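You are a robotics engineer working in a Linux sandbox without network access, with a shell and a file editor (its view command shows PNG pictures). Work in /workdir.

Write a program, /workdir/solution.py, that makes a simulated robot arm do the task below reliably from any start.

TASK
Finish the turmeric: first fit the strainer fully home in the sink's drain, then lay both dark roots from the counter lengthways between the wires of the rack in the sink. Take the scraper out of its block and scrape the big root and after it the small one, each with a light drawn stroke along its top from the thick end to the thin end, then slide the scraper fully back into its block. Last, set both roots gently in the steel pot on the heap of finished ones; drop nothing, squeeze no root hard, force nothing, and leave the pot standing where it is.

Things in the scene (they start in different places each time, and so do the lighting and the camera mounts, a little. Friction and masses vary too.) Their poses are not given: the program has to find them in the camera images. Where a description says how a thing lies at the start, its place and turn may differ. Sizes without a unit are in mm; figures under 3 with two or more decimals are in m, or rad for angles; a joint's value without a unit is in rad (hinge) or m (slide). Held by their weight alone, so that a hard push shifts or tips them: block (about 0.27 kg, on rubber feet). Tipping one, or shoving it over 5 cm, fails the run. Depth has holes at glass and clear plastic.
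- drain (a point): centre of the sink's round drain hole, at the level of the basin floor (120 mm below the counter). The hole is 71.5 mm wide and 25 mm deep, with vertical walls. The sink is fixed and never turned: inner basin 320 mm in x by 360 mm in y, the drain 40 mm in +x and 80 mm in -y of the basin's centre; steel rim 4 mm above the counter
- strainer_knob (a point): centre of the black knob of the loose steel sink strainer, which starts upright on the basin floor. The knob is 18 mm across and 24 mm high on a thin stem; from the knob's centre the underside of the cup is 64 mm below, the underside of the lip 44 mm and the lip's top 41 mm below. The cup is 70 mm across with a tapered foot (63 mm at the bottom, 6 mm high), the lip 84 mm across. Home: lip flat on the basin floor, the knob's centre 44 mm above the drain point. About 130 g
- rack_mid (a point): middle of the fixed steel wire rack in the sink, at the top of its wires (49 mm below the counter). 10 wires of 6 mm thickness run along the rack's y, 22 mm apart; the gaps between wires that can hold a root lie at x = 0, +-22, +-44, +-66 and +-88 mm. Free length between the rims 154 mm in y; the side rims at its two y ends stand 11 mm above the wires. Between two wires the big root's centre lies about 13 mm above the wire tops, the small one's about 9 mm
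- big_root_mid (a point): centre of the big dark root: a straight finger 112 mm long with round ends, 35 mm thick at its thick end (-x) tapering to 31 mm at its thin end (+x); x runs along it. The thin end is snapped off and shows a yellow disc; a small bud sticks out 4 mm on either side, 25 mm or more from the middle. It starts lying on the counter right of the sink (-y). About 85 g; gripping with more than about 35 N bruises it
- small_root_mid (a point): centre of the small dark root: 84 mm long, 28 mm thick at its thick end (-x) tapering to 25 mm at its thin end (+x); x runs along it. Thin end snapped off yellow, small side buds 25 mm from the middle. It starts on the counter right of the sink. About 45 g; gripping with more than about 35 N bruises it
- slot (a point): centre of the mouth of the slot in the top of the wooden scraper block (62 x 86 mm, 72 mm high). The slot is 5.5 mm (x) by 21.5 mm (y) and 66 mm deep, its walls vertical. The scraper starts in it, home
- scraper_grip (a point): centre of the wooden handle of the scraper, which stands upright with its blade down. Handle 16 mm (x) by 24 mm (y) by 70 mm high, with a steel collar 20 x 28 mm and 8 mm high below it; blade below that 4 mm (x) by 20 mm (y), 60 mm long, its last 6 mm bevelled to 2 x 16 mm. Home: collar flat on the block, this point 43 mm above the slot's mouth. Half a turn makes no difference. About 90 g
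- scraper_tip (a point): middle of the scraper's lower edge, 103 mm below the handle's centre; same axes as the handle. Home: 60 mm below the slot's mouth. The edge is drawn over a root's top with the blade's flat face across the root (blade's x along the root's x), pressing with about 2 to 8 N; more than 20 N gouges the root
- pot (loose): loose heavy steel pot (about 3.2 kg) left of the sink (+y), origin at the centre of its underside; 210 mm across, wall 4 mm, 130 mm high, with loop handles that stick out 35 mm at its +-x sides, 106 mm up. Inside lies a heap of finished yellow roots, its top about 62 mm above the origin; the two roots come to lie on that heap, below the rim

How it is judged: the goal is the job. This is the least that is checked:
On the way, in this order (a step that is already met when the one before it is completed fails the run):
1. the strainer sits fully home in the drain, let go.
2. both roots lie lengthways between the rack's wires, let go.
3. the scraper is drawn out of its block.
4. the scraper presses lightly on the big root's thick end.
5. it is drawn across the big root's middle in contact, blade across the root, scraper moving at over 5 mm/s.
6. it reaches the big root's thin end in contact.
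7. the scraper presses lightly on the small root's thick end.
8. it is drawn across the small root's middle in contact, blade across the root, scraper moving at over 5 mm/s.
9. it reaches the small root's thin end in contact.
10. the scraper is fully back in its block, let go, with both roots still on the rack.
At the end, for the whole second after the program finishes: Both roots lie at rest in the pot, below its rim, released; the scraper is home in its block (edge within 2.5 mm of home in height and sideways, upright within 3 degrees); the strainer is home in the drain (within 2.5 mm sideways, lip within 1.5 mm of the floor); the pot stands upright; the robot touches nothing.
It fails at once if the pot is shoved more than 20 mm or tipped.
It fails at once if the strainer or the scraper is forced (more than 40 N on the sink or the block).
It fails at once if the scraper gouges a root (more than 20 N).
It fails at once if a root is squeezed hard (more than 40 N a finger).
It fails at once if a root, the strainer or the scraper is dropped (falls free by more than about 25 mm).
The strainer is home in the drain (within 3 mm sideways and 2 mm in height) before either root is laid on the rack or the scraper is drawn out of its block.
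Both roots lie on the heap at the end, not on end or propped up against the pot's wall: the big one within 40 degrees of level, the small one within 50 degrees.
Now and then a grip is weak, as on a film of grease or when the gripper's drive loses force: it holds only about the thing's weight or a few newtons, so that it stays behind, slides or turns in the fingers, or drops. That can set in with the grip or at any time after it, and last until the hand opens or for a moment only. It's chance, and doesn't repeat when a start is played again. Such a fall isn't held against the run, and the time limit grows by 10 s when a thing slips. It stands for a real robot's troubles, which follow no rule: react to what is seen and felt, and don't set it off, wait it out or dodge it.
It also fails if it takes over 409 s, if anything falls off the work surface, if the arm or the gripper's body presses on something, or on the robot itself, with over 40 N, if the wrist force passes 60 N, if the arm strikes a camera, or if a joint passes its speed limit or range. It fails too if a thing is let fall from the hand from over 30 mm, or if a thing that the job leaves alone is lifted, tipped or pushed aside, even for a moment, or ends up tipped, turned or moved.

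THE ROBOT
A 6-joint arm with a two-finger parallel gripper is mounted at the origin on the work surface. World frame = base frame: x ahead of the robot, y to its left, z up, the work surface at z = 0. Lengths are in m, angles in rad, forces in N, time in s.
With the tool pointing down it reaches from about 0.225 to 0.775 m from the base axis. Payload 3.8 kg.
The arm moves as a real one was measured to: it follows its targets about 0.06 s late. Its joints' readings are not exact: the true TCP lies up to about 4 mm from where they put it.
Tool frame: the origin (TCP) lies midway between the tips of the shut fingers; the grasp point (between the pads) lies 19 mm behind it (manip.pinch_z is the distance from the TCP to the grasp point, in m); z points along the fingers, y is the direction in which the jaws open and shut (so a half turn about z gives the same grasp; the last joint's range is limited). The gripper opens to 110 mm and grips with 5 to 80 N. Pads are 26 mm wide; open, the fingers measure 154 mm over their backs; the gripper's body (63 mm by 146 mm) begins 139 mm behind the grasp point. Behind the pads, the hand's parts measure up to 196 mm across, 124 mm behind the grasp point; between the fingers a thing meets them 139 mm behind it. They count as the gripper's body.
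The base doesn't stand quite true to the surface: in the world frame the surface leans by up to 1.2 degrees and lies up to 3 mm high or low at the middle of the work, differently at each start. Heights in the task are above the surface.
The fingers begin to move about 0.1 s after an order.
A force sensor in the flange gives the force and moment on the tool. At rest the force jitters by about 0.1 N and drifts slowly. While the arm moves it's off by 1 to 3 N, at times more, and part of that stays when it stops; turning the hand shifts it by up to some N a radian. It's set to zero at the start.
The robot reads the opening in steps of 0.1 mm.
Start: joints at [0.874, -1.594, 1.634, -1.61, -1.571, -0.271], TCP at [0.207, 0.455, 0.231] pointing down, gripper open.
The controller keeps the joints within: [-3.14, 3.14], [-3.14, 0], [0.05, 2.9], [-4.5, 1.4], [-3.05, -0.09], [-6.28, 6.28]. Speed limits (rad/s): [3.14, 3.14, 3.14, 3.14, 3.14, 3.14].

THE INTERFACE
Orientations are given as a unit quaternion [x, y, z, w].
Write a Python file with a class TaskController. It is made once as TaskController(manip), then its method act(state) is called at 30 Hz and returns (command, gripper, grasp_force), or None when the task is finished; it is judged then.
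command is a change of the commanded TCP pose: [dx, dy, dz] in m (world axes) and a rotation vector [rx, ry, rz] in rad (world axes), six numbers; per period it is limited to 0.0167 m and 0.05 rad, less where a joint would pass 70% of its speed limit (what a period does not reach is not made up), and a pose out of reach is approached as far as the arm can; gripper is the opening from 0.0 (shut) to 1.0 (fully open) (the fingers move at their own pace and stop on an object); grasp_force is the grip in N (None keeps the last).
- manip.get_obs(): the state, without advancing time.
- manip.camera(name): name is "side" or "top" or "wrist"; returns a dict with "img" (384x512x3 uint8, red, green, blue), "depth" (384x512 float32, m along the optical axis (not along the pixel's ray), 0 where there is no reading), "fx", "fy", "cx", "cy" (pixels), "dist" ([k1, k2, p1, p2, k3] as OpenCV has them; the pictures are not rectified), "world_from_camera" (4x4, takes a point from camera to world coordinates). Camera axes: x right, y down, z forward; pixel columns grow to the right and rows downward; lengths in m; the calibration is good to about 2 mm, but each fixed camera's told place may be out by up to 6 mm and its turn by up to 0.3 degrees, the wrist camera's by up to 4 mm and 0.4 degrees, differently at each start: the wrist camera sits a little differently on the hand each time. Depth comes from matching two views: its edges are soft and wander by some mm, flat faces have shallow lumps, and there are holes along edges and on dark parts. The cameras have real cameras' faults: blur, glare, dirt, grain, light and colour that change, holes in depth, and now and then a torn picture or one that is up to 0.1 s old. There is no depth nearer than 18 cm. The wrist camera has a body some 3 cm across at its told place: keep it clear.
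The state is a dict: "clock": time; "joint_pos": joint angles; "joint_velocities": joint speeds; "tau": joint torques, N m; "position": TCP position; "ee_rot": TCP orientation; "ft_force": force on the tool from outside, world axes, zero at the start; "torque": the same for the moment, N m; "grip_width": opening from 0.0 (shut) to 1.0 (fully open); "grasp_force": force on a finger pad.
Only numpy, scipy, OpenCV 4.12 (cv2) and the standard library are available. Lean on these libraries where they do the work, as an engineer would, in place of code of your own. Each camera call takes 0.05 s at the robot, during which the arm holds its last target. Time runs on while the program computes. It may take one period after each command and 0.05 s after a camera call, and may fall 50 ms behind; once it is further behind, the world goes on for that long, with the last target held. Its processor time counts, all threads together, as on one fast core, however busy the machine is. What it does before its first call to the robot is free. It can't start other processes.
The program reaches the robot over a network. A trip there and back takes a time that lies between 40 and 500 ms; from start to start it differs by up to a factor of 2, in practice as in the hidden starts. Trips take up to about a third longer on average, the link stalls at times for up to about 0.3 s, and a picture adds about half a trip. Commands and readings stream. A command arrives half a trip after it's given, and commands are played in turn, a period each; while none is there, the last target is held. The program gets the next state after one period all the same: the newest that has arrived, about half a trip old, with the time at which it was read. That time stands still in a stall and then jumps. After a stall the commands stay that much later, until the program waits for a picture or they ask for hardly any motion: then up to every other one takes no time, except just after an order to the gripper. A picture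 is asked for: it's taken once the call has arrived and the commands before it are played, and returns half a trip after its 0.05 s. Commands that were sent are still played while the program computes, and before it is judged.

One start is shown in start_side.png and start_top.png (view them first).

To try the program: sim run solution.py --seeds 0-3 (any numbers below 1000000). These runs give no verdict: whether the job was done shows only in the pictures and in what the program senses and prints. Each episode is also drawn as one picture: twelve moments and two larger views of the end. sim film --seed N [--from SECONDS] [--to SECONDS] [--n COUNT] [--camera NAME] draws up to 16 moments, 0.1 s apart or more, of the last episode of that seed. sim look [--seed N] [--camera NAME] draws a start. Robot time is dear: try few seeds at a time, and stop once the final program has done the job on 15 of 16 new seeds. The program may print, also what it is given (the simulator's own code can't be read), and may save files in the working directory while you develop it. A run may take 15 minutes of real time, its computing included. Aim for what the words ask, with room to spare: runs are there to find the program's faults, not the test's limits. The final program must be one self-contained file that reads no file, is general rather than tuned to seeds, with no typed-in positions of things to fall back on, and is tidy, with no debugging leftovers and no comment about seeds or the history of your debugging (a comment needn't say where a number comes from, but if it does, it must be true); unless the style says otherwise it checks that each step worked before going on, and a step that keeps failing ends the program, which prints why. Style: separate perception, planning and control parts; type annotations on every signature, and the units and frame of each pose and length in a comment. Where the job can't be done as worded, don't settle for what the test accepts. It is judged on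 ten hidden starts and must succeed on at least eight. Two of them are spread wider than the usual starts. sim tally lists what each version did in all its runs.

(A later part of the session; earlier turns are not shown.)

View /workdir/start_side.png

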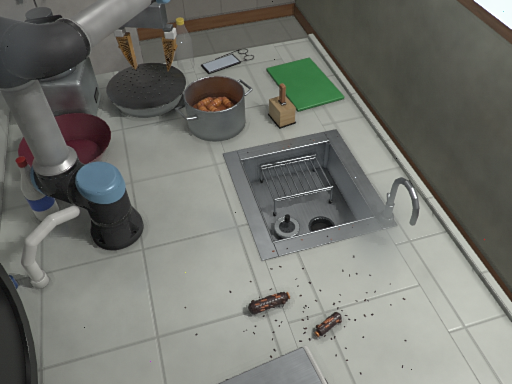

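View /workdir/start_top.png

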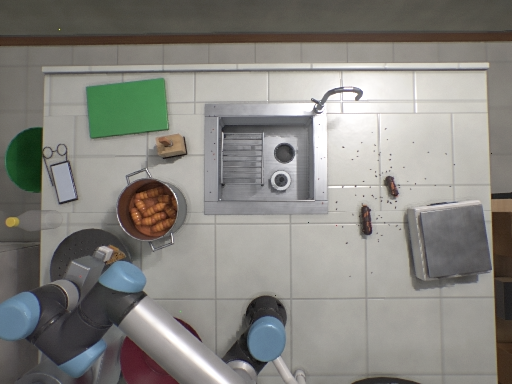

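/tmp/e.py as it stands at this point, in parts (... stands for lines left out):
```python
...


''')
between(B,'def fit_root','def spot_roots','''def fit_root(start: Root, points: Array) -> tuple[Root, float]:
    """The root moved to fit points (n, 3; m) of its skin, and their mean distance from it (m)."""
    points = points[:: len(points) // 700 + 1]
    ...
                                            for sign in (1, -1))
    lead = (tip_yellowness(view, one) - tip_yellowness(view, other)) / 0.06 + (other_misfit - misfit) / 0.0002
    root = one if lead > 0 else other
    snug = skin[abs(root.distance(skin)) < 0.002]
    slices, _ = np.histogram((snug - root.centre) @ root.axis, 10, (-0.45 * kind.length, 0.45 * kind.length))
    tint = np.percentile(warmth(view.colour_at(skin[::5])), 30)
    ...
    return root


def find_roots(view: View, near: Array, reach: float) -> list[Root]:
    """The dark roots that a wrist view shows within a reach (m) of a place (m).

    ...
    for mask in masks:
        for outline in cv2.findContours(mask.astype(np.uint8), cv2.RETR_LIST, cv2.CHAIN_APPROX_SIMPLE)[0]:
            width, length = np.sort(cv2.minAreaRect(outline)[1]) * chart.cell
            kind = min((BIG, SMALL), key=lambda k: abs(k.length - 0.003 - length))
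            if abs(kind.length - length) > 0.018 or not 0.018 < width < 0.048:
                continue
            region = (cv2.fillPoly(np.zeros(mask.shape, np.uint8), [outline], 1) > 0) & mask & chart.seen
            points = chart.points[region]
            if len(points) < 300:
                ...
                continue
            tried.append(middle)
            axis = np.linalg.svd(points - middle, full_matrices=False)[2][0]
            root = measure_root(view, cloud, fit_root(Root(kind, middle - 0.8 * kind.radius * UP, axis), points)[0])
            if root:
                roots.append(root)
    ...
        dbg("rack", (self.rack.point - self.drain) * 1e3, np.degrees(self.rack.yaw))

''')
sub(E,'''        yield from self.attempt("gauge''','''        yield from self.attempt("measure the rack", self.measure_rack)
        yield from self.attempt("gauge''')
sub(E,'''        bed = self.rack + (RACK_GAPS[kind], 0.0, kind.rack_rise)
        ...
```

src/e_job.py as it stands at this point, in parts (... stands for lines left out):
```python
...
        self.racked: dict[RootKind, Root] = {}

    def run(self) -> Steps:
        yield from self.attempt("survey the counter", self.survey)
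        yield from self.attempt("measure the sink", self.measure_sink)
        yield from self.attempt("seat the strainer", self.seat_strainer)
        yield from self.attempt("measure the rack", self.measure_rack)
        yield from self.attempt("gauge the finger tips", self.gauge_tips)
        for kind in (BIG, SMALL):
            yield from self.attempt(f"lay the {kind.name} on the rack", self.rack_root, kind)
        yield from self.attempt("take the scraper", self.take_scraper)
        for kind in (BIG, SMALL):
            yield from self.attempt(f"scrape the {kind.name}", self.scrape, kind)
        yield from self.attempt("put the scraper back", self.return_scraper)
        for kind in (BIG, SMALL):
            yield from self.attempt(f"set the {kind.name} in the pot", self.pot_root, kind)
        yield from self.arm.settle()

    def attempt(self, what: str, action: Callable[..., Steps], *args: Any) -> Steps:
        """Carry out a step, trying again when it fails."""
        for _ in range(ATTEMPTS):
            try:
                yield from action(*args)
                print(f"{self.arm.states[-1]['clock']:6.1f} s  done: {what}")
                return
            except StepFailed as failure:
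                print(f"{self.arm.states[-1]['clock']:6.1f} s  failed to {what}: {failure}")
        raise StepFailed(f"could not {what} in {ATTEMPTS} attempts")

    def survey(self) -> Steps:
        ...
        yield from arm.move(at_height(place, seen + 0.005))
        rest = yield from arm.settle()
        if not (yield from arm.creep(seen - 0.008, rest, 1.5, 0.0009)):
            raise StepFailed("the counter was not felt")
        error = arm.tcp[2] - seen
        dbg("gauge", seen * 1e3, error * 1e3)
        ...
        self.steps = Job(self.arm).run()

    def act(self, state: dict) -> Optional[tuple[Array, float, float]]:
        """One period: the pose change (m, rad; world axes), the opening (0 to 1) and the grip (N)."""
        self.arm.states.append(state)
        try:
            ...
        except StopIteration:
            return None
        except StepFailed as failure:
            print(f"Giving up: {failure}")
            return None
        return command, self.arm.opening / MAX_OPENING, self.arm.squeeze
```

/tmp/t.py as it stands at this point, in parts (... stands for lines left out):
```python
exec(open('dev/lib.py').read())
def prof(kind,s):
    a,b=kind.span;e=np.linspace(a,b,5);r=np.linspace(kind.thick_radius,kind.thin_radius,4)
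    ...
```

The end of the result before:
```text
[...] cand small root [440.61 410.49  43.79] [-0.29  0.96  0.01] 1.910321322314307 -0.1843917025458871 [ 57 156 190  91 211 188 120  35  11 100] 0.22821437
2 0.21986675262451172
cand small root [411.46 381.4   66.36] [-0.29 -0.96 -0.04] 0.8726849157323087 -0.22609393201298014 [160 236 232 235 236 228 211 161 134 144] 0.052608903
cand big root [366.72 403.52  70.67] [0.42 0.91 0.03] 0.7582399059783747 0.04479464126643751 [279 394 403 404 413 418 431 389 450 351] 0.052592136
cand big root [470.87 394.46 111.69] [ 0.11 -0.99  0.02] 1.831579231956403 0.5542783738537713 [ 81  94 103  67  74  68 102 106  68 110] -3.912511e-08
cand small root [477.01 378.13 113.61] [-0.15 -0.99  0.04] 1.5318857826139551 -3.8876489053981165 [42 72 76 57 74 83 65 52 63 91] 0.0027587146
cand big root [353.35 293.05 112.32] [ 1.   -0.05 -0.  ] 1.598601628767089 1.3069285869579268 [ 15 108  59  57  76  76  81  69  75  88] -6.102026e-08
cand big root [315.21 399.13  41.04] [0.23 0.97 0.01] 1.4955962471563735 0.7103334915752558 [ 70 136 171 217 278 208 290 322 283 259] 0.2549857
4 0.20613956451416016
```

```bash
cd /workdir; cat > /tmp/e.py <<'EOF'
exec(open('dev/ed.py').read())
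# ---------- perception
sub(B,'''@dataclass
class HeightMap:''','''@dataclass
class Blade:
    """How the scraper sits in the hand."""

    edge: Array  # m, middle of its lower edge in the tool frame
    pitch: float  # rad, its turn about the tool's y axis; 0 when it points along the fingers


@dataclass
class HeightMap:''')
sub(B,'''    def colour_at(self''','''    def between_fingers(self, width: float) -> Array:
        """Points (n, 3; m, tool frame) in a slab of this width (m) midway between the fingers."""
        local = transformed(np.linalg.inv(self.tool), self.points)
        return local[abs(local[..., 1]) < width / 2]

    def colour_at(self''')
between(B,'def find_strainer','def measure_lip','''def find_strainer(view: View, basin: Array) -> Disc:
    """The top of the strainer's lip in a wrist view, whether it stands on the floor or is sunk in the drain."""
    chart = view.height_map(basin, BASIN_SIZE.max() / 2, 0.0015, ceiling=-0.02)
    lip_z = FLOOR_Z + CUP_DEPTH + LIP_THICKNESS
    rise = chart.points[..., 2] - on_plane(floor_plane(view, basin), chart.points[..., :2])[..., 2]
    template = chart.disc(2 * LIP_RADIUS)
    guess, share = chart.best_match(chart.seen & (rise > 0.004) & (rise < 0.04), template / template.sum())
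    return measure_lip(view, at_height(guess if share > 0.45 else basin + DRAIN_OFFSET, lip_z - 0.005))


''')
sub(B,'''def measure_pot(''','''def handle_rise(view: View, slot: Placed) -> float:
    """How far the top of the scraper's handle stands above the slot's mouth (m); 0 if it is not there."""
    cloud = view.cloud - slot.point
    tops = cloud[(np.hypot(*cloud[:, :2].T) < 0.007) & (cloud[:, 2] > 0.03), 2]
    return float(np.median(tops)) if len(tops) > 15 else 0.0


def measure_blade(view: View) -> Blade:
    """The held scraper's pose: its slant and sideways place from the depth of the handle's near face,
    its place along its own length from the edges of handle and collar in the picture."""
    local = view.between_fingers(HANDLE_THICKNESS / 2)[:, ::2]
    local = local[(local[:, 1] < 0.004) & (abs(local[:, 0]) < 0.05)]
    cells = np.unique(np.rint(local / 0.001), axis=0) * 0.001
    if len(cells) < 20:
        raise StepFailed("the scraper is not to be seen in the hand")
    slants = np.radians(np.arange(-40, 41))
    offsets = np.arange(-0.04, 0.02, 0.0005)
    gaps = abs((cells @ np.array([np.cos(slants), -np.sin(slants)]))[..., None] - offsets)
    i, j = np.unravel_index(np.maximum(0.0015 - gaps, 0).sum(0).argmax(), gaps.shape[1:])
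    face = local[abs(local @ (np.cos(slants[i]), -np.sin(slants[i])) - offsets[j]) < 0.0015]
    gradient, x = np.polyfit(face[:, 1], face[:, 0], 1)
    pitch = float(np.arctan(gradient))
    back, down = np.array([np.cos(pitch), 0, -np.sin(pitch)]), np.array([np.sin(pitch), 0, np.cos(pitch)])
    axis_point = np.array([x, 0.0, 0.0]) + HANDLE_WIDTH / 2 * back

    neck, top = BLADE_LENGTH + COLLAR_HEIGHT, BLADE_LENGTH + COLLAR_HEIGHT + HANDLE_LENGTH
    corners = np.array([(-COLLAR_WIDTH / 2, -BLADE_LENGTH), (-HANDLE_WIDTH / 2, -neck),
                        (-HANDLE_WIDTH / 2, -top), (HANDLE_WIDTH / 2, -top)]) @ np.array([back, down])
    edges = axis_point + np.arange(neck - 0.004, top - 0.02, 0.0005)[:, None] * down
    lines = edges[:, None, None] + corners[:, None] + np.linspace(-0.004, 0.004, 9)[:, None] * (0, 1, 0)
    near, far = (np.log(view.colour_at(transformed(view.tool, lines + side * back)) + 10) for side in (-0.0006, 0.0006))
    contrast = np.sqrt(np.linalg.norm((near - far).mean(2), axis=-1)).sum(1)
    return Blade(edges[contrast.argmax()], pitch)


def measure_pot(''')
between(B,'    snug = skin[','def find_roots','''    snug = (cloud[abs(root.distance(cloud)) < 0.002] - root.centre) @ root.axis
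    slices, _ = np.histogram(snug, 10, (-0.45 * kind.length, 0.45 * kind.length))
    pixel = np.linalg.norm(root.centre - view.pose[:3, 3]) / view.matrix[0, 0]
    cover = len(snug) * pixel ** 2 / (2 * kind.radius * kind.length)
    beyond = max((np.linalg.norm(cloud - root.crest(end), axis=1) < 0.005).sum() * pixel ** 2
                 for end in (-kind.length / 2 - 0.004, kind.length / 2 + 0.004))
    tint = np.percentile(warmth(view.colour_at(skin[::5])), 30)
    dbg("cand", kind.name, root.centre * 1e3, root.axis, misfit * 1e3, lead, slices.min() / slices.mean(), cover, beyond * 1e6, tint) if cover > 0.3 and tint < 0.17 and slices.min() else 0
    whole = cover > 0.4 and slices.min() > 0.12 * slices.mean() and (kind is BIG or beyond < 0.005 ** 2)
    return root if whole and min(misfit, other_misfit) < 0.0014 and tint < 0.14 else None


''')
between(B,'            kind = min((BIG, SMALL), key','            region = (cv2','''            kinds = [kind for kind in (BIG, SMALL) if abs(kind.length - length) < 0.02]
            if not kinds or not 0.018 < width < 0.048:
                continue
''')
between(B,'            root = measure_root(view, cloud, fit_root','def spot_roots','''            for kind in kinds:
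                guess, _ = fit_root(Root(kind, middle - 0.8 * kind.radius * UP, axis), points)
                root = measure_root(view, cloud, guess)
                if root:
                    roots.append(root)
                    break
    return roots


def track_root(root: Root, cloud: Array) -> Root:
    """A partly hidden root that may have shifted a little, refitted to points (n, 3; m)."""
    cloud = cloud[(abs(cloud - root.centre) < 0.08).all(1)]
    for band in (0.012, 0.004):
        offset = cloud - root.centre
        above = offset[:, 2] - (offset @ root.axis) * root.axis[2]
        skin = cloud[(abs(root.distance(cloud)) < band) & (above > 0.004)]
        if len(skin) > 200:
            root, _ = fit_root(root, skin)
    return root


''')
between(B,'def spot_roots',None,'''def spot_roots(view: View) -> list[Array]:
    """Places (m) of small, dark, reddish things in a fixed camera's view, the largest and reddest first."""
    blue = cv2.GaussianBlur(view.image[..., 2], (0, 0), 1.0)
    around = cv2.morphologyEx(blue, cv2.MORPH_CLOSE, cv2.getStructuringElement(cv2.MORPH_ELLIPSE, (25, 25)))
    tint = warmth(view.image)
    ranked = []
    labels, count = ndimage.label(ndimage.binary_opening(blue < 0.65 * around, np.ones((4, 4))))
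    for label in range(1, count + 1):
        region = labels == label
        points = view.points[region & view.valid]
        if not 40 < region.sum() < 800 or len(points) < 5:
            continue
        place = np.median(points, 0)
        if place[0] > 0 and 0.2 < np.hypot(*place[:2]) < 0.85 and FLOOR_Z < place[2] < 0.045:
            ring = cv2.dilate(region.astype(np.uint8), np.ones((11, 11))).astype(bool) & ~region
            redness = tint[region].mean() - np.median(tint[ring])
            if redness > 0.015:
                ranked.append((redness * region.sum(), place))
    return [place for _, place in sorted(ranked, key=lambda pair: -pair[0])]


def tall_things(view: View, hand: Array) -> Array:
    """Points (n, 3; m) of whatever stands on the counter in a top view, without the robot whose TCP is given (m)."""
    z = view.points[..., 2]
    points = view.points[(z > 0.045) & ~ndimage.binary_dilation(z > 0.3, iterations=6)]
    return points[(np.hypot(*points[:, :2].T) > 0.2) & (np.linalg.norm(points[:, :2] - hand[:2], axis=1) > 0.12)]


''')
# ---------- planning
sub(C,'''REACH = (0.24, 0.76)  # m from the base axis, tool pointing down
RACK_GAPS = {BIG: -0.044, SMALL: 0.044}  # m along x from the rack's middle
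''','''REACH = (0.235, 0.77)  # m from the base axis, tool pointing down
RACK_GAPS = np.arange(-4, 5) * WIRE_PITCH  # m along the rack's x from its middle
ROOT_JOINTS = 4  # a root narrows in this many joints, with a rounded shoulder between each two
''')
sub(C,'''    opening: float  # m between the pads on the way in
''','''    opening: float  # m between the pads on the way in
    crowded: bool = False  # the fingers may meet something on the way in
''')
sub(C,'''def intrusion(''','''def outline(centre: Array, radius: float, z: float) -> Array:
    """Points (n, 3; m) of a level circle (all m), to stand for a known obstacle."""
    return np.array([at_height(centre, z) + radius * heading(yaw) for yaw in np.linspace(0, 2 * np.pi, 90)])


def clear_height(obstacles: Array, start: Array, end: Array) -> float:
    """Lowest TCP height (m) at which the hand, with a root in it or open, passes obstacle points (n, 3; m)
    on a straight way between two places (m)."""
    way, offset = (end - start)[:2], obstacles[:, :2] - start[:2]
    share = np.clip(offset @ way / max(way @ way, 1e-9), 0, 1)
    aside = np.linalg.norm(offset - share[:, None] * way, axis=1)
    needs = np.r_[obstacles[aside < 0.085, 2] + 0.045, obstacles[aside < 0.125, 2] - 0.1, [0.04] * 3]
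    return float(min(np.sort(needs)[-3], 0.26))


def intrusion(''')
sub(C,'''    return min(options, key=lambda g: max(intrusion(obstacles, g.tcp, g.yaw, g.opening), 2))
''','''    counts = [max(intrusion(obstacles, g.tcp, g.yaw, g.opening) - 2, 0) for g in options]
    best = options[int(np.argmin(counts))]
    best.crowded = min(counts) > 0
    return best


def rack_offset(rack: Placed, point: Array) -> Array:
    """A point (m) in the rack's own axes, from its middle."""
    return np.array([heading(rack.yaw - np.pi / 2), heading(rack.yaw), UP]) @ (point - rack.point)


def lies_in_gap(rack: Placed, root: Root) -> bool:
    """Whether the root lies lengthways between two wires and between the rims."""
    x, y, z = rack_offset(rack, root.centre)
    return bool(abs(RACK_GAPS - x).min() < 0.005 and abs(z - root.kind.rack_rise) < 0.004
                and abs(y) < (RACK_FREE_LENGTH - root.kind.length) / 2 + 0.005
                and abs(root.axis @ heading(rack.yaw)) > np.cos(0.12))


def plan_gap(rack: Placed, kind: RootKind, others: Sequence[Root]) -> Array:
    """Where the root's centre is to lie on the rack (m), with room for the fingers beside any other root."""
    taken = [rack_offset(rack, other.centre) for other in others]
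    free = [x for x in RACK_GAPS if all(abs(x - at[0]) > 0.055 or abs(at[1]) > 0.13 for at in taken)]
    gap = min(free, key=lambda x: abs(x - (-2 if kind is BIG else 2) * WIRE_PITCH))
    return rack.point + gap * heading(rack.yaw - np.pi / 2) + kind.rack_rise * UP


def plan_stroke(kind: RootKind, start: float, end: float) -> Array:
    """Rows of (way, rise) in m for an edge drawn over a root's top between places in m along it from its centre."""
    along = np.arange(start, end, 0.00025)
    joints = np.linspace(*kind.span, ROOT_JOINTS + 1)
    radii = np.linspace(kind.thick_radius, kind.thin_radius, ROOT_JOINTS)
    trail = 0.002  # m, the bearing side of the edge behind the TCP
    past = np.maximum(along[:, None] - trail - joints[1:], 0)
    top = (radii + np.sqrt(np.maximum(radii ** 2 - past ** 2, 0))).max(1) - 0.006 * along
    top = ndimage.gaussian_filter1d(top, 3, mode="nearest")
    return np.c_[along - start, top - top[0]]
''')
sub(C,'''    best = (np.inf''','''    centres = centres[np.hypot(*centres.T) < max(REACH[1], np.hypot(*pot) - 0.02)]
    best = (np.inf''')
# ---------- control
sub(D,'''class Arm:''','''def attitude(yaw: float, lean: float) -> Rotation:
    """The tool's orientation in the counter frame: pointing down, then leant about its y axis (rad)."""
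    return Rotation.from_euler("ZY", (yaw, np.pi + lean))


class Arm:''')
sub(D,'''        self.told_mount =''','''        self.lean = 0.0  # rad
        self.told_mount =''')
sub(D,'''    def mean(self''','''    @property
    def weak(self) -> bool:
        """Whether the fingers press with much less than the ordered force."""
        return self.states[-1]["grasp_force"] < 0.4 * self.squeeze

    def mean(self''')
between(D,'    def step(self','    def settle','''    def step(self, tcp: Array) -> Steps:
        """Command a TCP (m), with the present yaw and lean, for one period."""
        target = self.frame @ rigid(attitude(self.yaw, self.lean), tcp)
        turn = Rotation.from_matrix(target[:3, :3] @ self.sent[:3, :3].T).as_rotvec()
        command = np.r_[target[:3, 3] - self.sent[:3, 3], turn]
        self.sent = target
        yield command
        if self.held_width is not None and self.width < self.held_width - 0.006:
            self.held_width = None
            raise Slipped("it slipped from the fingers")

    def wait(self, seconds: float) -> Steps:
        for _ in range(round(seconds / PERIOD)):
            yield from self.step(self.tcp)

    def wait_for(self, done: Callable[[], bool], seconds: float) -> Steps:
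        """Hold still until a condition is met, at most for a time in s."""
        for _ in range(round(seconds / PERIOD)):
            if done():
                return
            yield from self.step(self.tcp)

    def move(self, tcp: Array, yaw: Optional[float] = None, lean: Optional[float] = None,
             speed: float = 0.35) -> Steps:
        """Move smoothly in a straight line to a pose (m, rad), at most at a speed in m/s."""
        start, angles = self.tcp, np.array([self.yaw, self.lean])
        turn = np.array([self.yaw if yaw is None else yaw, self.lean if lean is None else lean]) - angles
        length, swing = np.linalg.norm(tcp - start), abs(turn) @ (1.0, 2.5)
        seconds = max(1.57 * length / speed, 2.2 * np.sqrt(length), 1.2 * swing, np.sqrt(swing))
        for phase in np.linspace(0, np.pi, int(seconds / PERIOD) + 2)[1:]:
            share = (1 - np.cos(phase)) / 2
            self.yaw, self.lean = angles + share * turn
            yield from self.step(start + share * (tcp - start))

    def travel(self, tcp: Array, yaw: float, clear_z: float, lean: float = 0.0) -> Steps:
        """Go to a pose (m, rad), moving sideways and turning only at or above a height in m."""
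        if self.tcp[2] < clear_z:
            yield from self.move(at_height(self.tcp, clear_z))
        yield from self.move(at_height(tcp, max(tcp[2], clear_z)), yaw, lean)
        if tcp[2] < clear_z:
            yield from self.move(tcp, speed=0.12)

''')
between(D,'    def creep(self','    def set_opening','''    def creep(self, z: float, rest: Array, limit: float, lead: float, give: float = 0.0) -> Steps:
        """Go down to height z (m) unless the upward force rises by `limit` over `rest` (N) first;
        returns whether it did. The target leads the measured height by at most `lead` (m), which
        bounds the force whatever the delay, and yields to sideways force by `give` (m/N)."""
        start = self.tcp
        for _ in range(round(40.0 / PERIOD)):
            push, measured, target = self.force() - rest, self.measured(2), self.tcp
            if push[2] > limit:
                yield from self.step(at_height(target, measured[2]))
                return True
            if measured[2] < z + 0.0003:
                return False
            target[2] += min(0.0, max(0.25 * (measured[2] - lead - target[2]), z - target[2]))
            if give and np.linalg.norm(push[:2]) > 1.5:
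                target[:2] += 0.25 * (measured[:2] + give * push[:2] - target[:2])
                target[:2] = np.clip(target[:2], start[:2] - 0.004, start[:2] + 0.004)
            yield from self.step(target)
        raise StepFailed("the arm does not follow its target")

    def draw(self, direction: Array, profile: Array, rest: Array, press: float, speed: float) -> Steps:
        """From light contact, draw the tool in a level direction at a speed (m/s) over an expected profile
        (rows of way and rise, m), correcting its height so as to press with `press` over `rest` (N).
        Returns rows of (way in m, force in N); they end early if the grip gives or the surface is not as expected."""
        start, length = self.tcp, profile[-1, 0]
        drawn, pace, lift, record = 0.0, 0.0, 0.0, []
        for tick in range(round((length / speed + 4.0) / PERIOD)):
            push, measured = self.force(3)[2] - rest[2], self.measured(3) - start
            reached = measured @ direction
            record.append((reached, push))
            if reached > length - 0.0005 or self.weak or abs(lift) > 0.0025 or push > 2.5 * press:
                break
            wanted = (measured[2] - np.interp(reached, *profile.T)
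                      + (push - press) / CONTACT_STIFFNESS - press / ARM_STIFFNESS)
            lift += np.clip(0.2 * (wanted - lift), -0.00005, 0.0003)
            if pace or push > 0.6 * press or tick * PERIOD > 1.5:
                pace = min(speed, pace + 0.1 * speed)
            drawn = min(length, drawn + pace * PERIOD)
            yield from self.step(start + drawn * direction + (np.interp(drawn, *profile.T) + lift) * UP)
        return np.array(record)

''')
between(D,'    def draw(self, end',None,'\n')
sub(D,'''class Slipped''','''ARM_STIFFNESS = 36000.0  # N/m, of the measured TCP against its target
CONTACT_STIFFNESS = 12000.0  # N/m, of the held scraper on a root, rounded up to keep the loop calm


class Slipped''')
sub(D,'''=


ARM_ST''','''=

ARM_ST''')
sub(D,'''        if abs(self.width - width) > 0.007:
            raise StepFailed(f"the fingers shut to {self.width * 1000:.0f} mm, not {width * 1000:.0f} mm")
''','''        if abs(self.width - width) > 0.008 or self.weak:
            fault = f"the fingers shut to {self.width * 1000:.0f} mm with {self.states[-1]['grasp_force']:.0f} N"
            yield from self.release(before - self.width)
            raise StepFailed(fault)
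''')
sub(D,'''        tool = np.linalg.inv(self.frame) @ shot["world_from_camera"] @ np.linalg.inv(self.told_mount)
''','''        reached = shot["world_from_camera"] @ np.linalg.inv(self.told_mount)
        if np.linalg.norm((reached - self.sent)[:3, 3]) > 0.003:  # the controller cut a command short
            self.sent = reached
        tool = np.linalg.inv(self.frame) @ reached
''')
EOF
python3 /tmp/e.py
cat > src/e_job.py <<'E'
# ======================================================================================
# The job
# ======================================================================================

ATTEMPTS = 5
ROOT_SQUEEZE, KNOB_SQUEEZE, HANDLE_SQUEEZE = 20.0, 30.0, 50.0  # N
SCRAPE_FORCE = 4.8  # N
SCRAPE_SPEED = 0.010  # m/s
BLADE_REACH = 0.078  # m, from the TCP down to the scraper's edge when it is freshly gripped
LEAST_REACH = BLADE_LENGTH + COLLAR_HEIGHT  # m, the same when it has slid up to the finger tips
HANDLE_RISE = COLLAR_HEIGHT + HANDLE_LENGTH  # m, of the handle's top above the slot when it is home
OVER_ALL_Z = 0.20  # m, a TCP height that clears the pot and the standing scraper


class Job:
    """The steps of the task, each checked before the next begins. Places are in m, counter frame."""

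    parked: Array  # TCP at which the arm leaves the top camera a clear view
    obstacles: Array  # (n, 3) points of tall things
    basin: Array  # x, y of its centre
    pot: Array  # x, y of its centre
    drain: Array
    rack: Placed
    slot: Placed
    leads: list[Array]  # places where a root may lie
    home: Array  # the scraper's edge at home, as it was found when the scraper was gripped

    def __init__(self, arm: Arm) -> None:
        self.arm = arm
        self.roots: dict[RootKind, Root] = {}  # as last seen
        self.blade = Blade(BLADE_REACH * UP, 0.0)
        self.blade_loose = False  # the scraper has shifted in the fingers or its grip has given

    def run(self) -> Steps:
        yield from self.attempt("survey the counter", self.survey)
        yield from self.attempt("measure the sink", self.measure_sink)
        yield from self.attempt("gauge the finger tips", self.gauge_tips)
        yield from self.attempt("find the pot and the block", self.find_pot_and_block)
        yield from self.attempt("seat the strainer", self.seat_strainer)
        yield from self.attempt("measure the rack", self.measure_rack)
        for kind in (BIG, SMALL):
            yield from self.attempt(f"lay the {kind.name} on the rack", self.rack_root, kind)
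        for kind in (BIG, SMALL):
            yield from self.attempt(f"scrape the {kind.name}", self.scrape, kind)
        yield from self.attempt("put the scraper back", self.stow_scraper)
        for kind in (BIG, SMALL):
            yield from self.attempt(f"set the {kind.name} in the pot", self.pot_root, kind)
        yield from self.arm.settle()

    def attempt(self, what: str, action: Callable[..., Steps], *args: Any) -> Steps:
        """Carry out a step, trying again when it fails."""
        for _ in range(ATTEMPTS):
            try:
                yield from action(*args)
                print(f"{self.arm.states[-1]['clock']:6.1f} s  done: {what}")
                return
            except StepFailed as failure:
                print(f"{self.arm.states[-1]['clock']:6.1f} s  failed to {what}: {failure}")
        raise StepFailed(f"could not {what} in {ATTEMPTS} attempts")

    def go(self, tcp: Array, yaw: float, hang: float = 0.0, lean: float = 0.0) -> Steps:
        """Go to a pose (m, rad) over all obstacles, with a load that hangs this far (m) below the TCP."""
        yield from self.arm.travel(tcp, yaw, clear_height(self.obstacles, self.arm.tcp, tcp) + hang, lean)

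    def look_at(self, place: Array, yaw: float, back: float = 0.04) -> Steps:
        """Return a wrist View of a place (m), the empty hand above it and drawn back by `back` (m)."""
        arm = self.arm
        tcp = within_reach(place - back * heading(yaw))
        tcp[2] = max(place[2] + 0.075, clear_height(self.obstacles, tcp, tcp))
        yield from self.go(tcp, yaw)
        if arm.opening < MAX_OPENING:
            arm.set_opening(MAX_OPENING)
            yield from arm.wait(0.3)
        return (yield from arm.look())

    # ---- Getting to know the scene ----

    def survey(self) -> Steps:
        arm = self.arm
        yield from arm.wait(0.1)
        arm.frame = arm.frame @ find_counter(arm.overview())
        view = arm.overview()
        self.parked = arm.tcp
        self.basin = find_basin(work_map(view))
        self.leads = [place for place in spot_roots(view) if place[1] < self.basin[1] - BASIN_SIZE[1] / 2]
        self.obstacles = tall_things(view, arm.tcp)

    def measure_sink(self) -> Steps:
        """Calibrate the wrist camera on the drain and the strainer, and level the counter frame on the basin floor."""
        arm = self.arm
        arm.set_opening(0.0)
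        between = at_height(self.basin + DRAIN_OFFSET - (0.06, 0.0), 0.04)
        views = []
        for yaw, back in ((-np.pi / 2, 0.0), (np.pi / 2, 0.0), (np.pi / 2, 0.06)):
            yield from arm.travel(between - back * heading(yaw), yaw, arm.tcp[2])
            views.append((yield from arm.look()))
        fix, drain = calibrate_wrist(views, self.basin)
        dbg("fix", fix[:3, 3] * 1e3, Rotation.from_matrix(fix[:3, :3]).as_rotvec() * 1e3, drain.centre * 1e3, drain.normal * 1e3)
        arm.mount_fix = fix @ arm.mount_fix
        level = level_frame(drain.normal, drain.centre - FLOOR_Z * drain.normal)
        arm.frame = arm.frame @ level
        self.drain = transformed(np.linalg.inv(level), drain.centre)
        self.basin = self.drain[:2] - DRAIN_OFFSET

    def gauge_tips(self) -> Steps:
        """Touch the counter lightly before the sink to learn how far the finger tips are below the wrist camera."""
        arm = self.arm
        place = within_reach(at_height(self.basin - (BASIN_SIZE[0] / 2 + 0.085, 0.05), 0.04))
        yield from self.go(place, np.pi / 2)
        cloud = (yield from arm.look()).cloud
        patch = cloud[np.linalg.norm((cloud - place - 0.015 * heading(arm.yaw))[:, :2], axis=1) < 0.025, 2]
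        if len(patch) < 30 or np.percentile(patch, 95) > 0.012:
            raise StepFailed("no bare counter is seen before the sink")
        seen = np.median(patch)
        yield from arm.move(at_height(place, seen + 0.008), speed=0.06)
        rest = yield from arm.settle()
        if not (yield from arm.creep(seen - 0.008, rest, 2.0, 0.0008)):
            raise StepFailed("the counter was not felt")
        error = arm.tcp[2] - seen
        dbg("gauge", seen * 1e3, error * 1e3)
        arm.mount_fix[2, 3] -= error
        arm.frame[:3, 3] += error * arm.frame[:3, 2]
        yield from arm.move(place)

    def find_pot_and_block(self) -> Steps:
        yield from self.arm.wait(0.1)
        chart = work_map(self.arm.overview())
        self.pot = find_pot(chart, self.basin)
        block = find_block(chart, self.basin, self.pot)
        dbg("pot, block", self.pot * 1e3, block * 1e3)
        self.slot = Placed(at_height(block, BLOCK_HEIGHT), np.pi / 2)
        self.obstacles = np.r_[self.obstacles, outline(self.pot, POT_RADIUS + 0.02, POT_HEIGHT),
                               outline(block, 0.025, BLOCK_HEIGHT + HANDLE_RISE)]

    def measure_rack(self) -> Steps:
        view = yield from self.look_at(at_height(self.basin + (-0.02, BASIN_SIZE[1] / 4), 0.0), np.pi / 2, 0.05)
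        self.rack = find_rack(view, self.basin)
        dbg("rack", (self.rack.point - self.drain) * 1e3, np.degrees(self.rack.yaw))

    # ---- The strainer ----

    def inspect_strainer(self, place: Array) -> Steps:
        """Look at a place (m) in the basin; returns the strainer's lip, or None if the strainer is home."""
        view = yield from self.look_at(place, np.pi / 2)
        lip = find_strainer(view, self.basin)
        proud = lip.centre[2] - on_plane(floor_plane(view, self.basin), lip.centre[:2])[2] - LIP_THICKNESS
        dbg("lip", (lip.centre - self.drain) * 1e3, lip.normal * 1e3, proud * 1e3)
        return None if proud < 0.0015 and np.linalg.norm((lip.centre - self.drain)[:2]) < 0.004 else lip

    def seat_strainer(self) -> Steps:
        arm = self.arm
        lip = yield from self.inspect_strainer(self.drain - (0.06, 0.0, 0.0))
        if lip is None:
            return
        yaw, lean = np.pi / 2, 0.0
        if lip.normal[2] < np.cos(0.06):
            yaw = nearest_turn(np.arctan2(lip.normal[1], lip.normal[0]), yaw)
            lean = np.clip(np.arcsin(lip.normal @ heading(yaw)), -0.45, 0.45)
        pinch = arm.manip.pinch_z * UP  # m, from the knob's centre to the TCP, tool frame
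        arm.set_opening(KNOB_WIDTH + 0.02)
        yield from self.go(lip.centre + attitude(yaw, lean).apply(pinch - KNOB_OVER_LIP * UP), yaw, lean=lean)
        yield from arm.grip(KNOB_SQUEEZE, KNOB_WIDTH)
        try:
            yield from self.insert_strainer(pinch)
        except Slipped:
            yield from arm.release(KNOB_WIDTH + 0.02 - arm.width)
            raise
        yield from arm.release(0.02)
        if (yield from self.inspect_strainer(self.drain)) is not None:
            raise StepFailed("it is not home")

    def insert_strainer(self, pinch: Array) -> Steps:
        """Carry the strainer low over the floor and lower it into the drain until it bears."""
        arm = self.arm
        knob_home = self.drain + (LIP_THICKNESS + KNOB_OVER_LIP) * UP
        over = knob_home - pinch + (CUP_DEPTH + 0.008) * UP
        yield from arm.move(at_height(arm.tcp, max(over[2], arm.tcp[2] + 0.008) + 0.02 * abs(arm.lean)))
        yield from arm.move(over, lean=0.0, speed=0.15)
        lip = measure_lip((yield from arm.look()), over + pinch - KNOB_OVER_LIP * UP)
        tilt = np.arcsin(lip.normal @ heading(arm.yaw))
        lean = -tilt if abs(tilt) > 0.04 else 0.0
        sag = (over + pinch)[2] - KNOB_OVER_LIP * np.cos(lean) - lip.centre[2]
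        home = knob_home + attitude(arm.yaw, lean).apply(pinch) + sag * UP
        yield from arm.move(home + (CUP_DEPTH + 0.002) * UP, lean=lean)
        rest = yield from arm.settle()
        for z, lead in ((home[2] + 0.003, 0.0012), (home[2] - 0.004, 0.0006)):
            if (yield from arm.creep(z, rest, 5.0, lead, give=0.0001)):
                break
        dbg("seated", (arm.tcp - home) * 1e3, tilt, sag * 1e3)

    # ---- The roots ----

    def sight_root(self, kind: RootKind, place: Array) -> Steps:
        """Look for a root about a place (m); returns a View that is centred on it, or None."""
        for _ in range(2):
            yaw = np.pi / 2 if place[1] > self.basin[1] - BASIN_SIZE[1] / 2 else 0.0
            view = yield from self.look_at(place, yaw)
            found = [root for root in find_roots(view, place, 0.12) if root.kind is kind]
            if not found:
                return None
            self.roots[kind] = root = min(found, key=lambda r: np.linalg.norm(r.centre - place))
            if np.linalg.norm((root.centre - place)[:2]) < 0.03:
                break
            place = root.centre
        return view

    def locate_root(self, kind: RootKind) -> Steps:
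        """Find a root: where it was last, else wherever it may have fallen. Returns a View of it."""
        last = [self.roots[kind].centre] if kind in self.roots else []
        for place in last + self.leads:
            if view := (yield from self.sight_root(kind, place)):
                return view
        yield from self.go(self.parked, np.pi / 2)
        spots = spot_roots(self.arm.overview())
        if self.leads:
            spots.sort(key=lambda spot: np.linalg.norm(spot - self.leads[0]))
        hollows = [at_height(self.basin + BASIN_SIZE * (0.0, share), WIRE_Z) for share in (0.3, 0.0, -0.3)]
        for place in spots[:4] + hollows + [at_height(self.pot, POT_HEIGHT / 2)]:
            if view := (yield from self.sight_root(kind, place)):
                return view
        raise StepFailed("it is nowhere to be seen")

    def carry_root(self, kind: RootKind, view: View, bed: Array, yaw: float) -> Steps:
        """Pick up the root that a view shows and set it down gently with its centre at a bed (m), along a yaw (rad)."""
        arm, root = self.arm, self.roots[kind]
        self.leads = [place for place in self.leads if np.linalg.norm((place - root.centre)[:2]) > 0.015]
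        grasp = plan_root_grasp(root, np.r_[view.cloud, self.obstacles])
        dbg("grasp", grasp.opening * 1e3, grasp.yaw, grasp.crowded)
        arm.set_opening(grasp.opening)
        if grasp.crowded:
            yield from self.go(grasp.tcp + 0.03 * UP, grasp.yaw)
            yield from arm.creep(grasp.tcp[2], (yield from arm.settle()), 5.0, 0.0012, give=0.0001)
            if arm.tcp[2] > root.centre[2] - 0.002:
                raise StepFailed("there is no room for the fingers")
        else:
            yield from self.go(grasp.tcp, grasp.yaw)
        yield from arm.grip(ROOT_SQUEEZE, 2 * kind.radius)
        turn = Rotation.from_euler("z", yaw - arm.yaw)
        offset, axis = turn.apply(root.centre - arm.tcp), turn.apply(root.axis)
        try:
            yield from self.go(bed - offset + 0.05 * UP, yaw, hang=0.025)
            view = yield from arm.look()
            held = track_root(Root(kind, arm.tcp + offset, axis),
                              transformed(view.tool, view.between_fingers(1.4 * kind.radius)))
            droop = max(abs(held.axis[2]) - 0.04, 0.0) * kind.length / 2
            shift = held.centre - arm.tcp - offset
            goal = bed - offset - (shift @ heading(yaw)) * heading(yaw) - shift[2] * UP
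            yield from arm.move(goal + (0.005 + droop) * UP, speed=0.08)
            rest = yield from arm.settle()
            yield from arm.creep(goal[2] - 0.008, rest, 1.5 if droop < 0.005 else 4.0, 0.0008)
            dbg("set down", (arm.tcp - goal)[2] * 1e3, shift * 1e3, droop * 1e3)
        except Slipped:
            self.leads.insert(0, at_height(arm.measured(8), 0.0))
            raise
        yield from arm.release(0.014)
        self.roots[kind] = Root(kind, bed, axis)

    def rack_root(self, kind: RootKind) -> Steps:
        view = yield from self.locate_root(kind)
        bed = plan_gap(self.rack, kind, [root for root in self.roots.values() if root.kind is not kind])
        yield from self.carry_root(kind, view, bed, self.rack.yaw)
        if not (yield from self.sight_root(kind, bed)) or not lies_in_gap(self.rack, self.roots[kind]):
            raise StepFailed("it does not lie between the wires")
        dbg("racked", rack_offset(self.rack, self.roots[kind].centre) * 1e3)

    def lies_in_pot(self, root: Root) -> bool:
        """Whether the root lies about level inside the pot, all of it below the rim."""
        return bool(np.linalg.norm(root.centre[:2] - self.pot) < POT_RADIUS - 0.015 and abs(root.slope) < 0.55
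                    and max(root.crest(end)[2] for end in root.kind.span) < POT_HEIGHT - 0.005)

    def pot_root(self, kind: RootKind) -> Steps:
        heap = yield from self.look_at(at_height(self.pot, POT_HEIGHT), np.pi / 2)
        self.pot = measure_pot(heap, self.pot)
        bed, yaw = plan_bed(heap.height_map(self.pot, 0.115, 0.002), self.pot, kind)
        dbg("bed", self.pot * 1e3, (bed - at_height(self.pot, 0)) * 1e3, yaw)
        view = yield from self.locate_root(kind)
        if self.lies_in_pot(self.roots[kind]):
            return
        yield from self.carry_root(kind, view, bed, nearest_turn(yaw, np.pi / 2))
        if not (yield from self.sight_root(kind, bed)) or not self.lies_in_pot(self.roots[kind]):
            raise StepFailed("it is not seen lying level on the heap")

    # ---- The scraper ----

    def inspect_block(self) -> Steps:
        """Measure the block with the hand empty; returns how far the scraper stands above its home (m)."""
        for _ in range(3):
            near = self.slot.point
            view = yield from self.look_at(near, nearest_turn(self.slot.yaw, np.pi / 2), 0.06)
            self.slot = find_slot(view, near)
            if np.linalg.norm(self.slot.point - near) < 0.005:
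                break
        dbg("slot", self.slot.point * 1e3, self.slot.yaw, (handle_rise(view, self.slot) - HANDLE_RISE) * 1e3)
        return handle_rise(view, self.slot) - HANDLE_RISE

    def take_scraper(self) -> Steps:
        arm = self.arm
        proud = yield from self.inspect_block()
        if proud < -0.01:
            raise StepFailed("the scraper is neither in the hand nor in its block")
        proud = proud if proud > 0.003 else 0.0
        arm.set_opening(HANDLE_THICKNESS + 0.024)
        tcp = self.slot.point + (BLADE_REACH - BLADE_LENGTH + proud) * UP
        yield from self.go(tcp, nearest_turn(self.slot.yaw, np.pi / 2), hang=proud)
        yield from arm.wait(0.2)
        yield from arm.grip(HANDLE_SQUEEZE, HANDLE_THICKNESS)
        yield from arm.move(self.slot.point + (BLADE_REACH + 0.015) * UP, speed=0.06)
        view = yield from arm.look()
        self.blade, self.blade_loose = Blade(BLADE_REACH * UP, 0.0), False
        self.check_blade(view)
        self.home = self.slot.point - BLADE_LENGTH * UP

    def check_blade(self, view: View) -> None:
        """Note it if a view shows the scraper shifted in the fingers, or if their grip is weak."""
        seen = measure_blade(view)
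        shift = abs(seen.edge - self.blade.edge)
        dbg("blade", seen.edge * 1e3, seen.pitch)
        if shift[0] > 0.0025 or shift[2] > 0.004:
            self.blade, self.blade_loose = seen, True
        self.blade_loose |= self.arm.weak

    def bring_edge(self, point: Array, yaw: float) -> Steps:
        """Bring the scraper's edge to a point (m), the scraper upright and the hand at a yaw (rad)."""
        lean = -self.blade.pitch
        tcp = point - attitude(yaw, lean).apply(self.blade.edge)
        if np.linalg.norm((tcp - self.arm.tcp)[:2]) < 0.07 and abs(yaw - self.arm.yaw) < 0.2:
            yield from self.arm.travel(tcp, yaw, max(tcp[2], self.arm.tcp[2]), lean)
        else:
            yield from self.arm.travel(tcp, yaw, BLOCK_HEIGHT + 0.03 + self.blade.edge[2], lean)

    def inspect_rack(self, kind: RootKind) -> Steps:
        """With the scraper in the hand, check its seat and measure a root on the rack; returns the Root."""
        yaw, place = self.rack.yaw - np.pi / 2, self.roots[kind].centre
        yield from self.bring_edge(at_height(place, 0.02) - 0.03 * heading(yaw), yaw)
        view = yield from self.arm.look()
        self.check_blade(view)
        for root in find_roots(view, place, 0.06):
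            if root.kind is kind and lies_in_gap(self.rack, root):
                self.roots[kind] = root
                return root
        raise StepFailed(f"the {kind.name} is not seen between the wires")

    def scrape(self, kind: RootKind) -> Steps:
        arm = self.arm
        if arm.held_width is not None and self.blade_loose:
            yield from self.stow_scraper()
        if arm.held_width is None:
            yield from self.take_scraper()
        root = yield from self.inspect_rack(kind)
        if self.blade_loose:
            raise StepFailed("the scraper is not held firmly")
        root, sound = yield from self.stroke(root)
        yield from arm.move(arm.tcp + 0.02 * UP)
        after = yield from self.inspect_rack(kind)
        if not sound or abs((after.centre - root.centre) @ root.axis) > 0.006:
            raise StepFailed("the edge did not bear lightly from end to end")

    def stroke(self, root: Root) -> Steps:
        """Draw the edge along a root's top. Returns where the root was taken to lie and whether the edge bore all the way."""
        arm, kind = self.arm, root.kind
        direction = heading(nearest_turn(self.rack.yaw, root.yaw))
        first, last = kind.span[0] + 0.002, kind.span[1] + 0.003
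        touch = root.crest(first)
        yield from self.bring_edge(touch + 0.006 * UP, self.rack.yaw - np.pi / 2)
        before = track_root(root, (yield from arm.look()).cloud)
        rest = yield from arm.settle()
        if not (yield from arm.creep(arm.tcp[2] - 0.011, rest, 1.5, 0.0006)):
            self.blade_loose = True
            return root, False
        dbg("touch", (arm.tcp[2] - touch[2] - BLADE_REACH) * 1e3)

        # A root may slide with the edge. The first few mm show that; it is then drawn on until the rim stops it.
        trial = 0.008
        yield from arm.draw(direction, plan_stroke(kind, first, first + trial), rest, SCRAPE_FORCE, SCRAPE_SPEED)
        slid = (track_root(before, (yield from arm.look()).cloud).centre - before.centre) @ direction
        dbg("slid", slid * 1e3)
        if slid > 0.6 * trial:
            room = (RACK_FREE_LENGTH - kind.length) / 2 - (root.centre - self.rack.point) @ direction
            flat = np.array([(0.0, 0.0), (max(room - slid, 0.0) + 0.004, 0.0)])
            yield from arm.draw(direction, flat, rest, SCRAPE_FORCE, SCRAPE_SPEED)
            stopped = Root(kind, before.centre + room * direction, before.axis)
            slid = (track_root(stopped, (yield from arm.look()).cloud).centre - before.centre) @ direction
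            trial += flat[-1, 0]
        if slid > 0.002:
            root = Root(kind, root.centre + slid * direction, root.axis)
            trial -= slid

        profile = plan_stroke(kind, min(first + trial, 0.0), last)
        way, push = (yield from arm.draw(direction, profile, rest, SCRAPE_FORCE, SCRAPE_SPEED)).T
        dbg("stroke", push.min(), push.max(), np.round(push[::8], 1))
        finished = way[-1] > profile[-1, 0] - 0.001
        self.blade_loose |= bool(not finished and push[-1] < SCRAPE_FORCE)
        from_thick_end = first + trial < -0.15 * kind.length
        return root, bool(finished and from_thick_end and (push > 1.0).mean() > 0.85 and push[-15:].mean() > 1.5)

    def stow_scraper(self) -> Steps:
        arm = self.arm
        if arm.held_width is None:
            if abs((yield from self.inspect_block())) < 0.002:
                return
            yield from self.take_scraper()
        yaw = nearest_turn(self.slot.yaw, np.pi / 2)
        yield from self.bring_edge(self.slot.point + 0.03 * UP - 0.06 * heading(yaw), yaw)
        view = yield from arm.look()
        self.check_blade(view)
        seen = find_slot(view, self.slot.point)
        dbg("slot moved", (seen.point - self.slot.point) * 1e3, seen.yaw - self.slot.yaw)
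        if np.linalg.norm((seen.point - self.slot.point)[:2]) > 0.001:
            self.slot = seen
        yield from self.insert_scraper()
        yield from arm.release(0.024)
        if abs((yield from self.inspect_block())) > 0.002:
            raise StepFailed("the scraper is not home")

    def insert_scraper(self) -> Steps:
        """Feel for the slot with the edge, then slide the scraper down until its collar bears."""
        arm, yaw = self.arm, nearest_turn(self.slot.yaw, np.pi / 2)
        doubt = max(self.blade.edge[2] - LEAST_REACH, 0.0) if self.blade_loose else 0.0  # m it may yet slide up
        for ahead, aside in 0.0025 * np.array([(0, 0), (1.5, 0), (-1.5, 0), (0, 1), (0, -1)]):
            mouth = self.slot.point + ahead * heading(yaw) + aside * heading(yaw + np.pi / 2)
            yield from self.bring_edge(mouth + 0.005 * UP, yaw)
            mouth_z = arm.tcp[2] - 0.005
            rest = yield from arm.settle()
            for depth, lead in ((0.008 + doubt, 0.001), (BLADE_LENGTH - 0.005, 0.0025), (BLADE_LENGTH + 0.015, 0.0008)):
                if (yield from arm.creep(mouth_z - depth, rest, 4.0, lead)):
                    break
            dbg("inserted", (mouth_z - arm.tcp[2]) * 1e3, arm.force() - rest)
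            if mouth_z - arm.tcp[2] > BLADE_LENGTH - 0.012:
                return
            yield from arm.move(at_height(arm.tcp, mouth_z + 0.01), speed=0.06)
            self.check_blade((yield from arm.look()))
        raise StepFailed("the edge does not find the slot")


class TaskController:
    def __init__(self, manip: Any) -> None:
        self.arm = Arm(manip, manip.get_obs())
        self.steps = Job(self.arm).run()

    def act(self, state: dict) -> Optional[tuple[Array, float, float]]:
        """One period: the pose change (m, rad; world axes), the opening (0 to 1) and the grip (N)."""
        self.arm.states.append(state)
        try:
            command = next(self.steps)
        except StopIteration:
            return None
        except StepFailed as failure:
            print(f"Giving up: {failure}")
            return None
        return command, self.arm.opening / MAX_OPENING, self.arm.squeeze
E
sed -i '/    home: Array  # the scraper/d;/self.home = self.slot/d' src/e_job.py
sh build.sh; python3 -c "
exec(open('dev/lib.py').read())
for n,ts in((92629,(66.4,69.7,72.7,87.9,101.7)),(75587,(68.4,71.7,74.5,89,103))):
  S,L=load(n)
  for t in ts:
    t0=time.time();b=measure_blade(at(S,t));print(b.edge*1e3,b.pitch,time.time()-t0)
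for n,ts in((92629,(33,45.5,60,141,116.9,152.8)),(75587,(136,156.2)),(1215,(54.5,))):
  S,L=load(n)
  for t in ts:
    v=at(S,t);t0=time.time();r=find_roots(v,v.tool[:3,3],.12);print(len(r),time.time()-t0)
"
```

```text
[-2.84  0.   80.21] -0.018775948012301535 0.10184788703918457
[-0.61  0.   74.52] -0.0018897304838249066 0.0769190788269043
[ 0.39  0.   79.93] 0.005882114265996599 0.06871843338012695
[-0.97  0.   74.58] -0.007055644673032381 0.0743710994720459
[-0.63  0.   75.04] -0.0036878579588562666 0.06433439254760742
[ 0.29  0.   80.97] 0.0021026393651755577 0.06461310386657715
[ 1.84  0.   76.78] 0.01709142035235594 0.0771949291229248
[ 2.46  0.   80.22] 0.02184438747102708 0.06852388381958008
[ 1.95  0.   80.76] 0.018481288384324328 0.06734466552734375
[ 1.51  0.   79.79] 0.016526828752059332 0.06652593612670898
cand small root [ 503.62 -338.57   13.95] [-0.77  0.64 -0.01] 0.7676546631568213 -3.8867012180698746 0.5397815912636506 0.9039665341293313 0.0 0.03448281
cand small root [ 493.1  -430.14   21.41] [-0.99  0.12 -0.  ] 0.8627514057626632 -3.4843563688121746 0.9009247027741083 1.160211055040252 0.0 0.035412215
2 0.20955252647399902
cand big root [497.5   93.07 -37.28] [ 0.01 -1.   -0.02] 0.7544405968271598 -3.820798415361901 0.36787891528274125 0.8153581940879303 0.0 0.029611234
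1 0.18105792999267578
cand big root [585.32  83.67 -44.81] [0.02 1.   0.07] 0.9021307700073307 0.35480141934546605 0.0472972972972973 0.519709987813186 0.0 0.028571429
cand big root [585.32  83.62 -44.8 ] [0.02 1.   0.07] 0.8984805119479795 0.2961554578674665 0.05070993914807302 0.5198782296002907 0.0 0.030972106
cand big root [585.99 110.29 -43.88] [-0.01 -1.    0.  ] 0.9509481781662498 -4.379667428043917 0.18725361366622867 0.5249607933258301 0.0 0.029301023
cand big root [496.88  93.45 -36.42] [ 0.01 -1.   -0.02] 0.6814972428760482 -3.9365678567081193 0.0906790383804302 0.8126324083710134 0.0 0.027497875
cand big root [496.84  93.53 -36.27] [ 0.01 -1.   -0.02] 0.6515166417767858 -3.801661448760794 0.0946372239747634 0.8141918792195468 0.0 0.029061837
cand big root [496.81  93.34 -36.38] [ 0.02 -1.   -0.02] 0.6908095007919605 3.891602595586355 0.08003369839932603 0.813244396313342 0.0 0.027667984
cand small root [497.1  100.61 -31.93] [ 0.02 -1.   -0.01] 1.1154012044044666 2.8683056398110964 0.7852257181942545 0.987948140001197 51.61262818691985 0.031703006
cand small root [497.25 101.11 -31.96] [ 0.02 -1.   -0.01] 1.1144823551252856 3.3201835660729335 0.7782312925170068 0.9929779275620546 58.12078050491202 0.030042788
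1 0.275801420211792
cand big root [586.13  46.47 -45.33] [0.02 1.   0.09] 1.0998276862704004 -0.8354793046443134 0.014519056261343012 0.5271642244834488 0.0 0.027153233
cand big root [585.91  47.01 -45.22] [0.02 1.   0.09] 1.0702582288610156 0.7642850901786178 0.0177999288002848 0.5314625629473723 0.0 0.025547445
cand big root [585.81  46.89 -45.33] [0.03 1.   0.09] 1.0820915889047646 0.8978395995227375 0.014347202295552367 0.5295726112148083 0.0 0.02643225
cand small root [586.31  59.23 -40.7 ] [-0.01 -1.   -0.02] 0.8376603892990023 -3.8653288616852337 0.28520499108734404 0.8599875890119584 0.0 0.031655613
cand small root [518.14 150.54 -54.76] [ 0.02 -1.   -0.1 ] 1.6353828943069044 -0.11916863179151048 0.5793226381461676 0.3365229172449724 0.0 -0.032664
1 0.255171537399292
0 0.20526409149169922
cand big root [530.62 457.25  72.18] [-0.59  0.8   0.02] 0.7461460070422952 -0.35863785293181305 0.4472320698118353 0.8837861964287902 0.0 0.03276461
cand small root [484.93 426.12  62.  ] [-0.19  0.94 -0.27] 0.740330206253518 -0.5066515502723792 0.7606679035250464 0.9119984264858523 0.0 0.043462966
2 0.13371777534484863
cand big root [599.58  66.43 -43.69] [ 0.08  1.   -0.02] 1.0565426407659435 4.31776935024058 0.0591715976331361 0.5190223973704589 0.0 0.04902562
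cand big root [599.98  65.95 -43.67] [ 0.07  1.   -0.02] 1.0666065156885038 -4.290629995008858 0.059582919563058584 0.5172040672070946 0.0 0.047171056
cand big root [599.7   65.99 -43.68] [ 0.08  1.   -0.02] 1.0109353735816453 -4.250334369746301 0.06572461386789352 0.5185925510087608 0.0 0.04947
cand small root [600.58  79.94 -40.75] [ 0.06  1.   -0.04] 0.798174263168066 -3.6393464435234684 0.7113884555382215 0.87454829903678 0.0 0.046323437
1 0.3424241542816162
cand small root [411.46 381.4   66.36] [-0.29 -0.96 -0.04] 0.8726849157323087 -0.22609393201298014 0.7331511839708561 0.8848433856776184 0.0 0.052608903
cand big root [366.72 403.52  70.67] [0.42 0.91 0.03] 0.7582399059783747 0.04479464126643751 0.706337687469763 0.9387868901134827 0.0 0.052592136
2 0.20866966247558594
cand big root [521.45  79.74 -37.77] [-0.03 -1.   -0.02] 0.7506134991612452 -3.9654800105621826 0.5700846660395108 0.8763541672900477 0.0 0.010723918
1 0.09027743339538574
```

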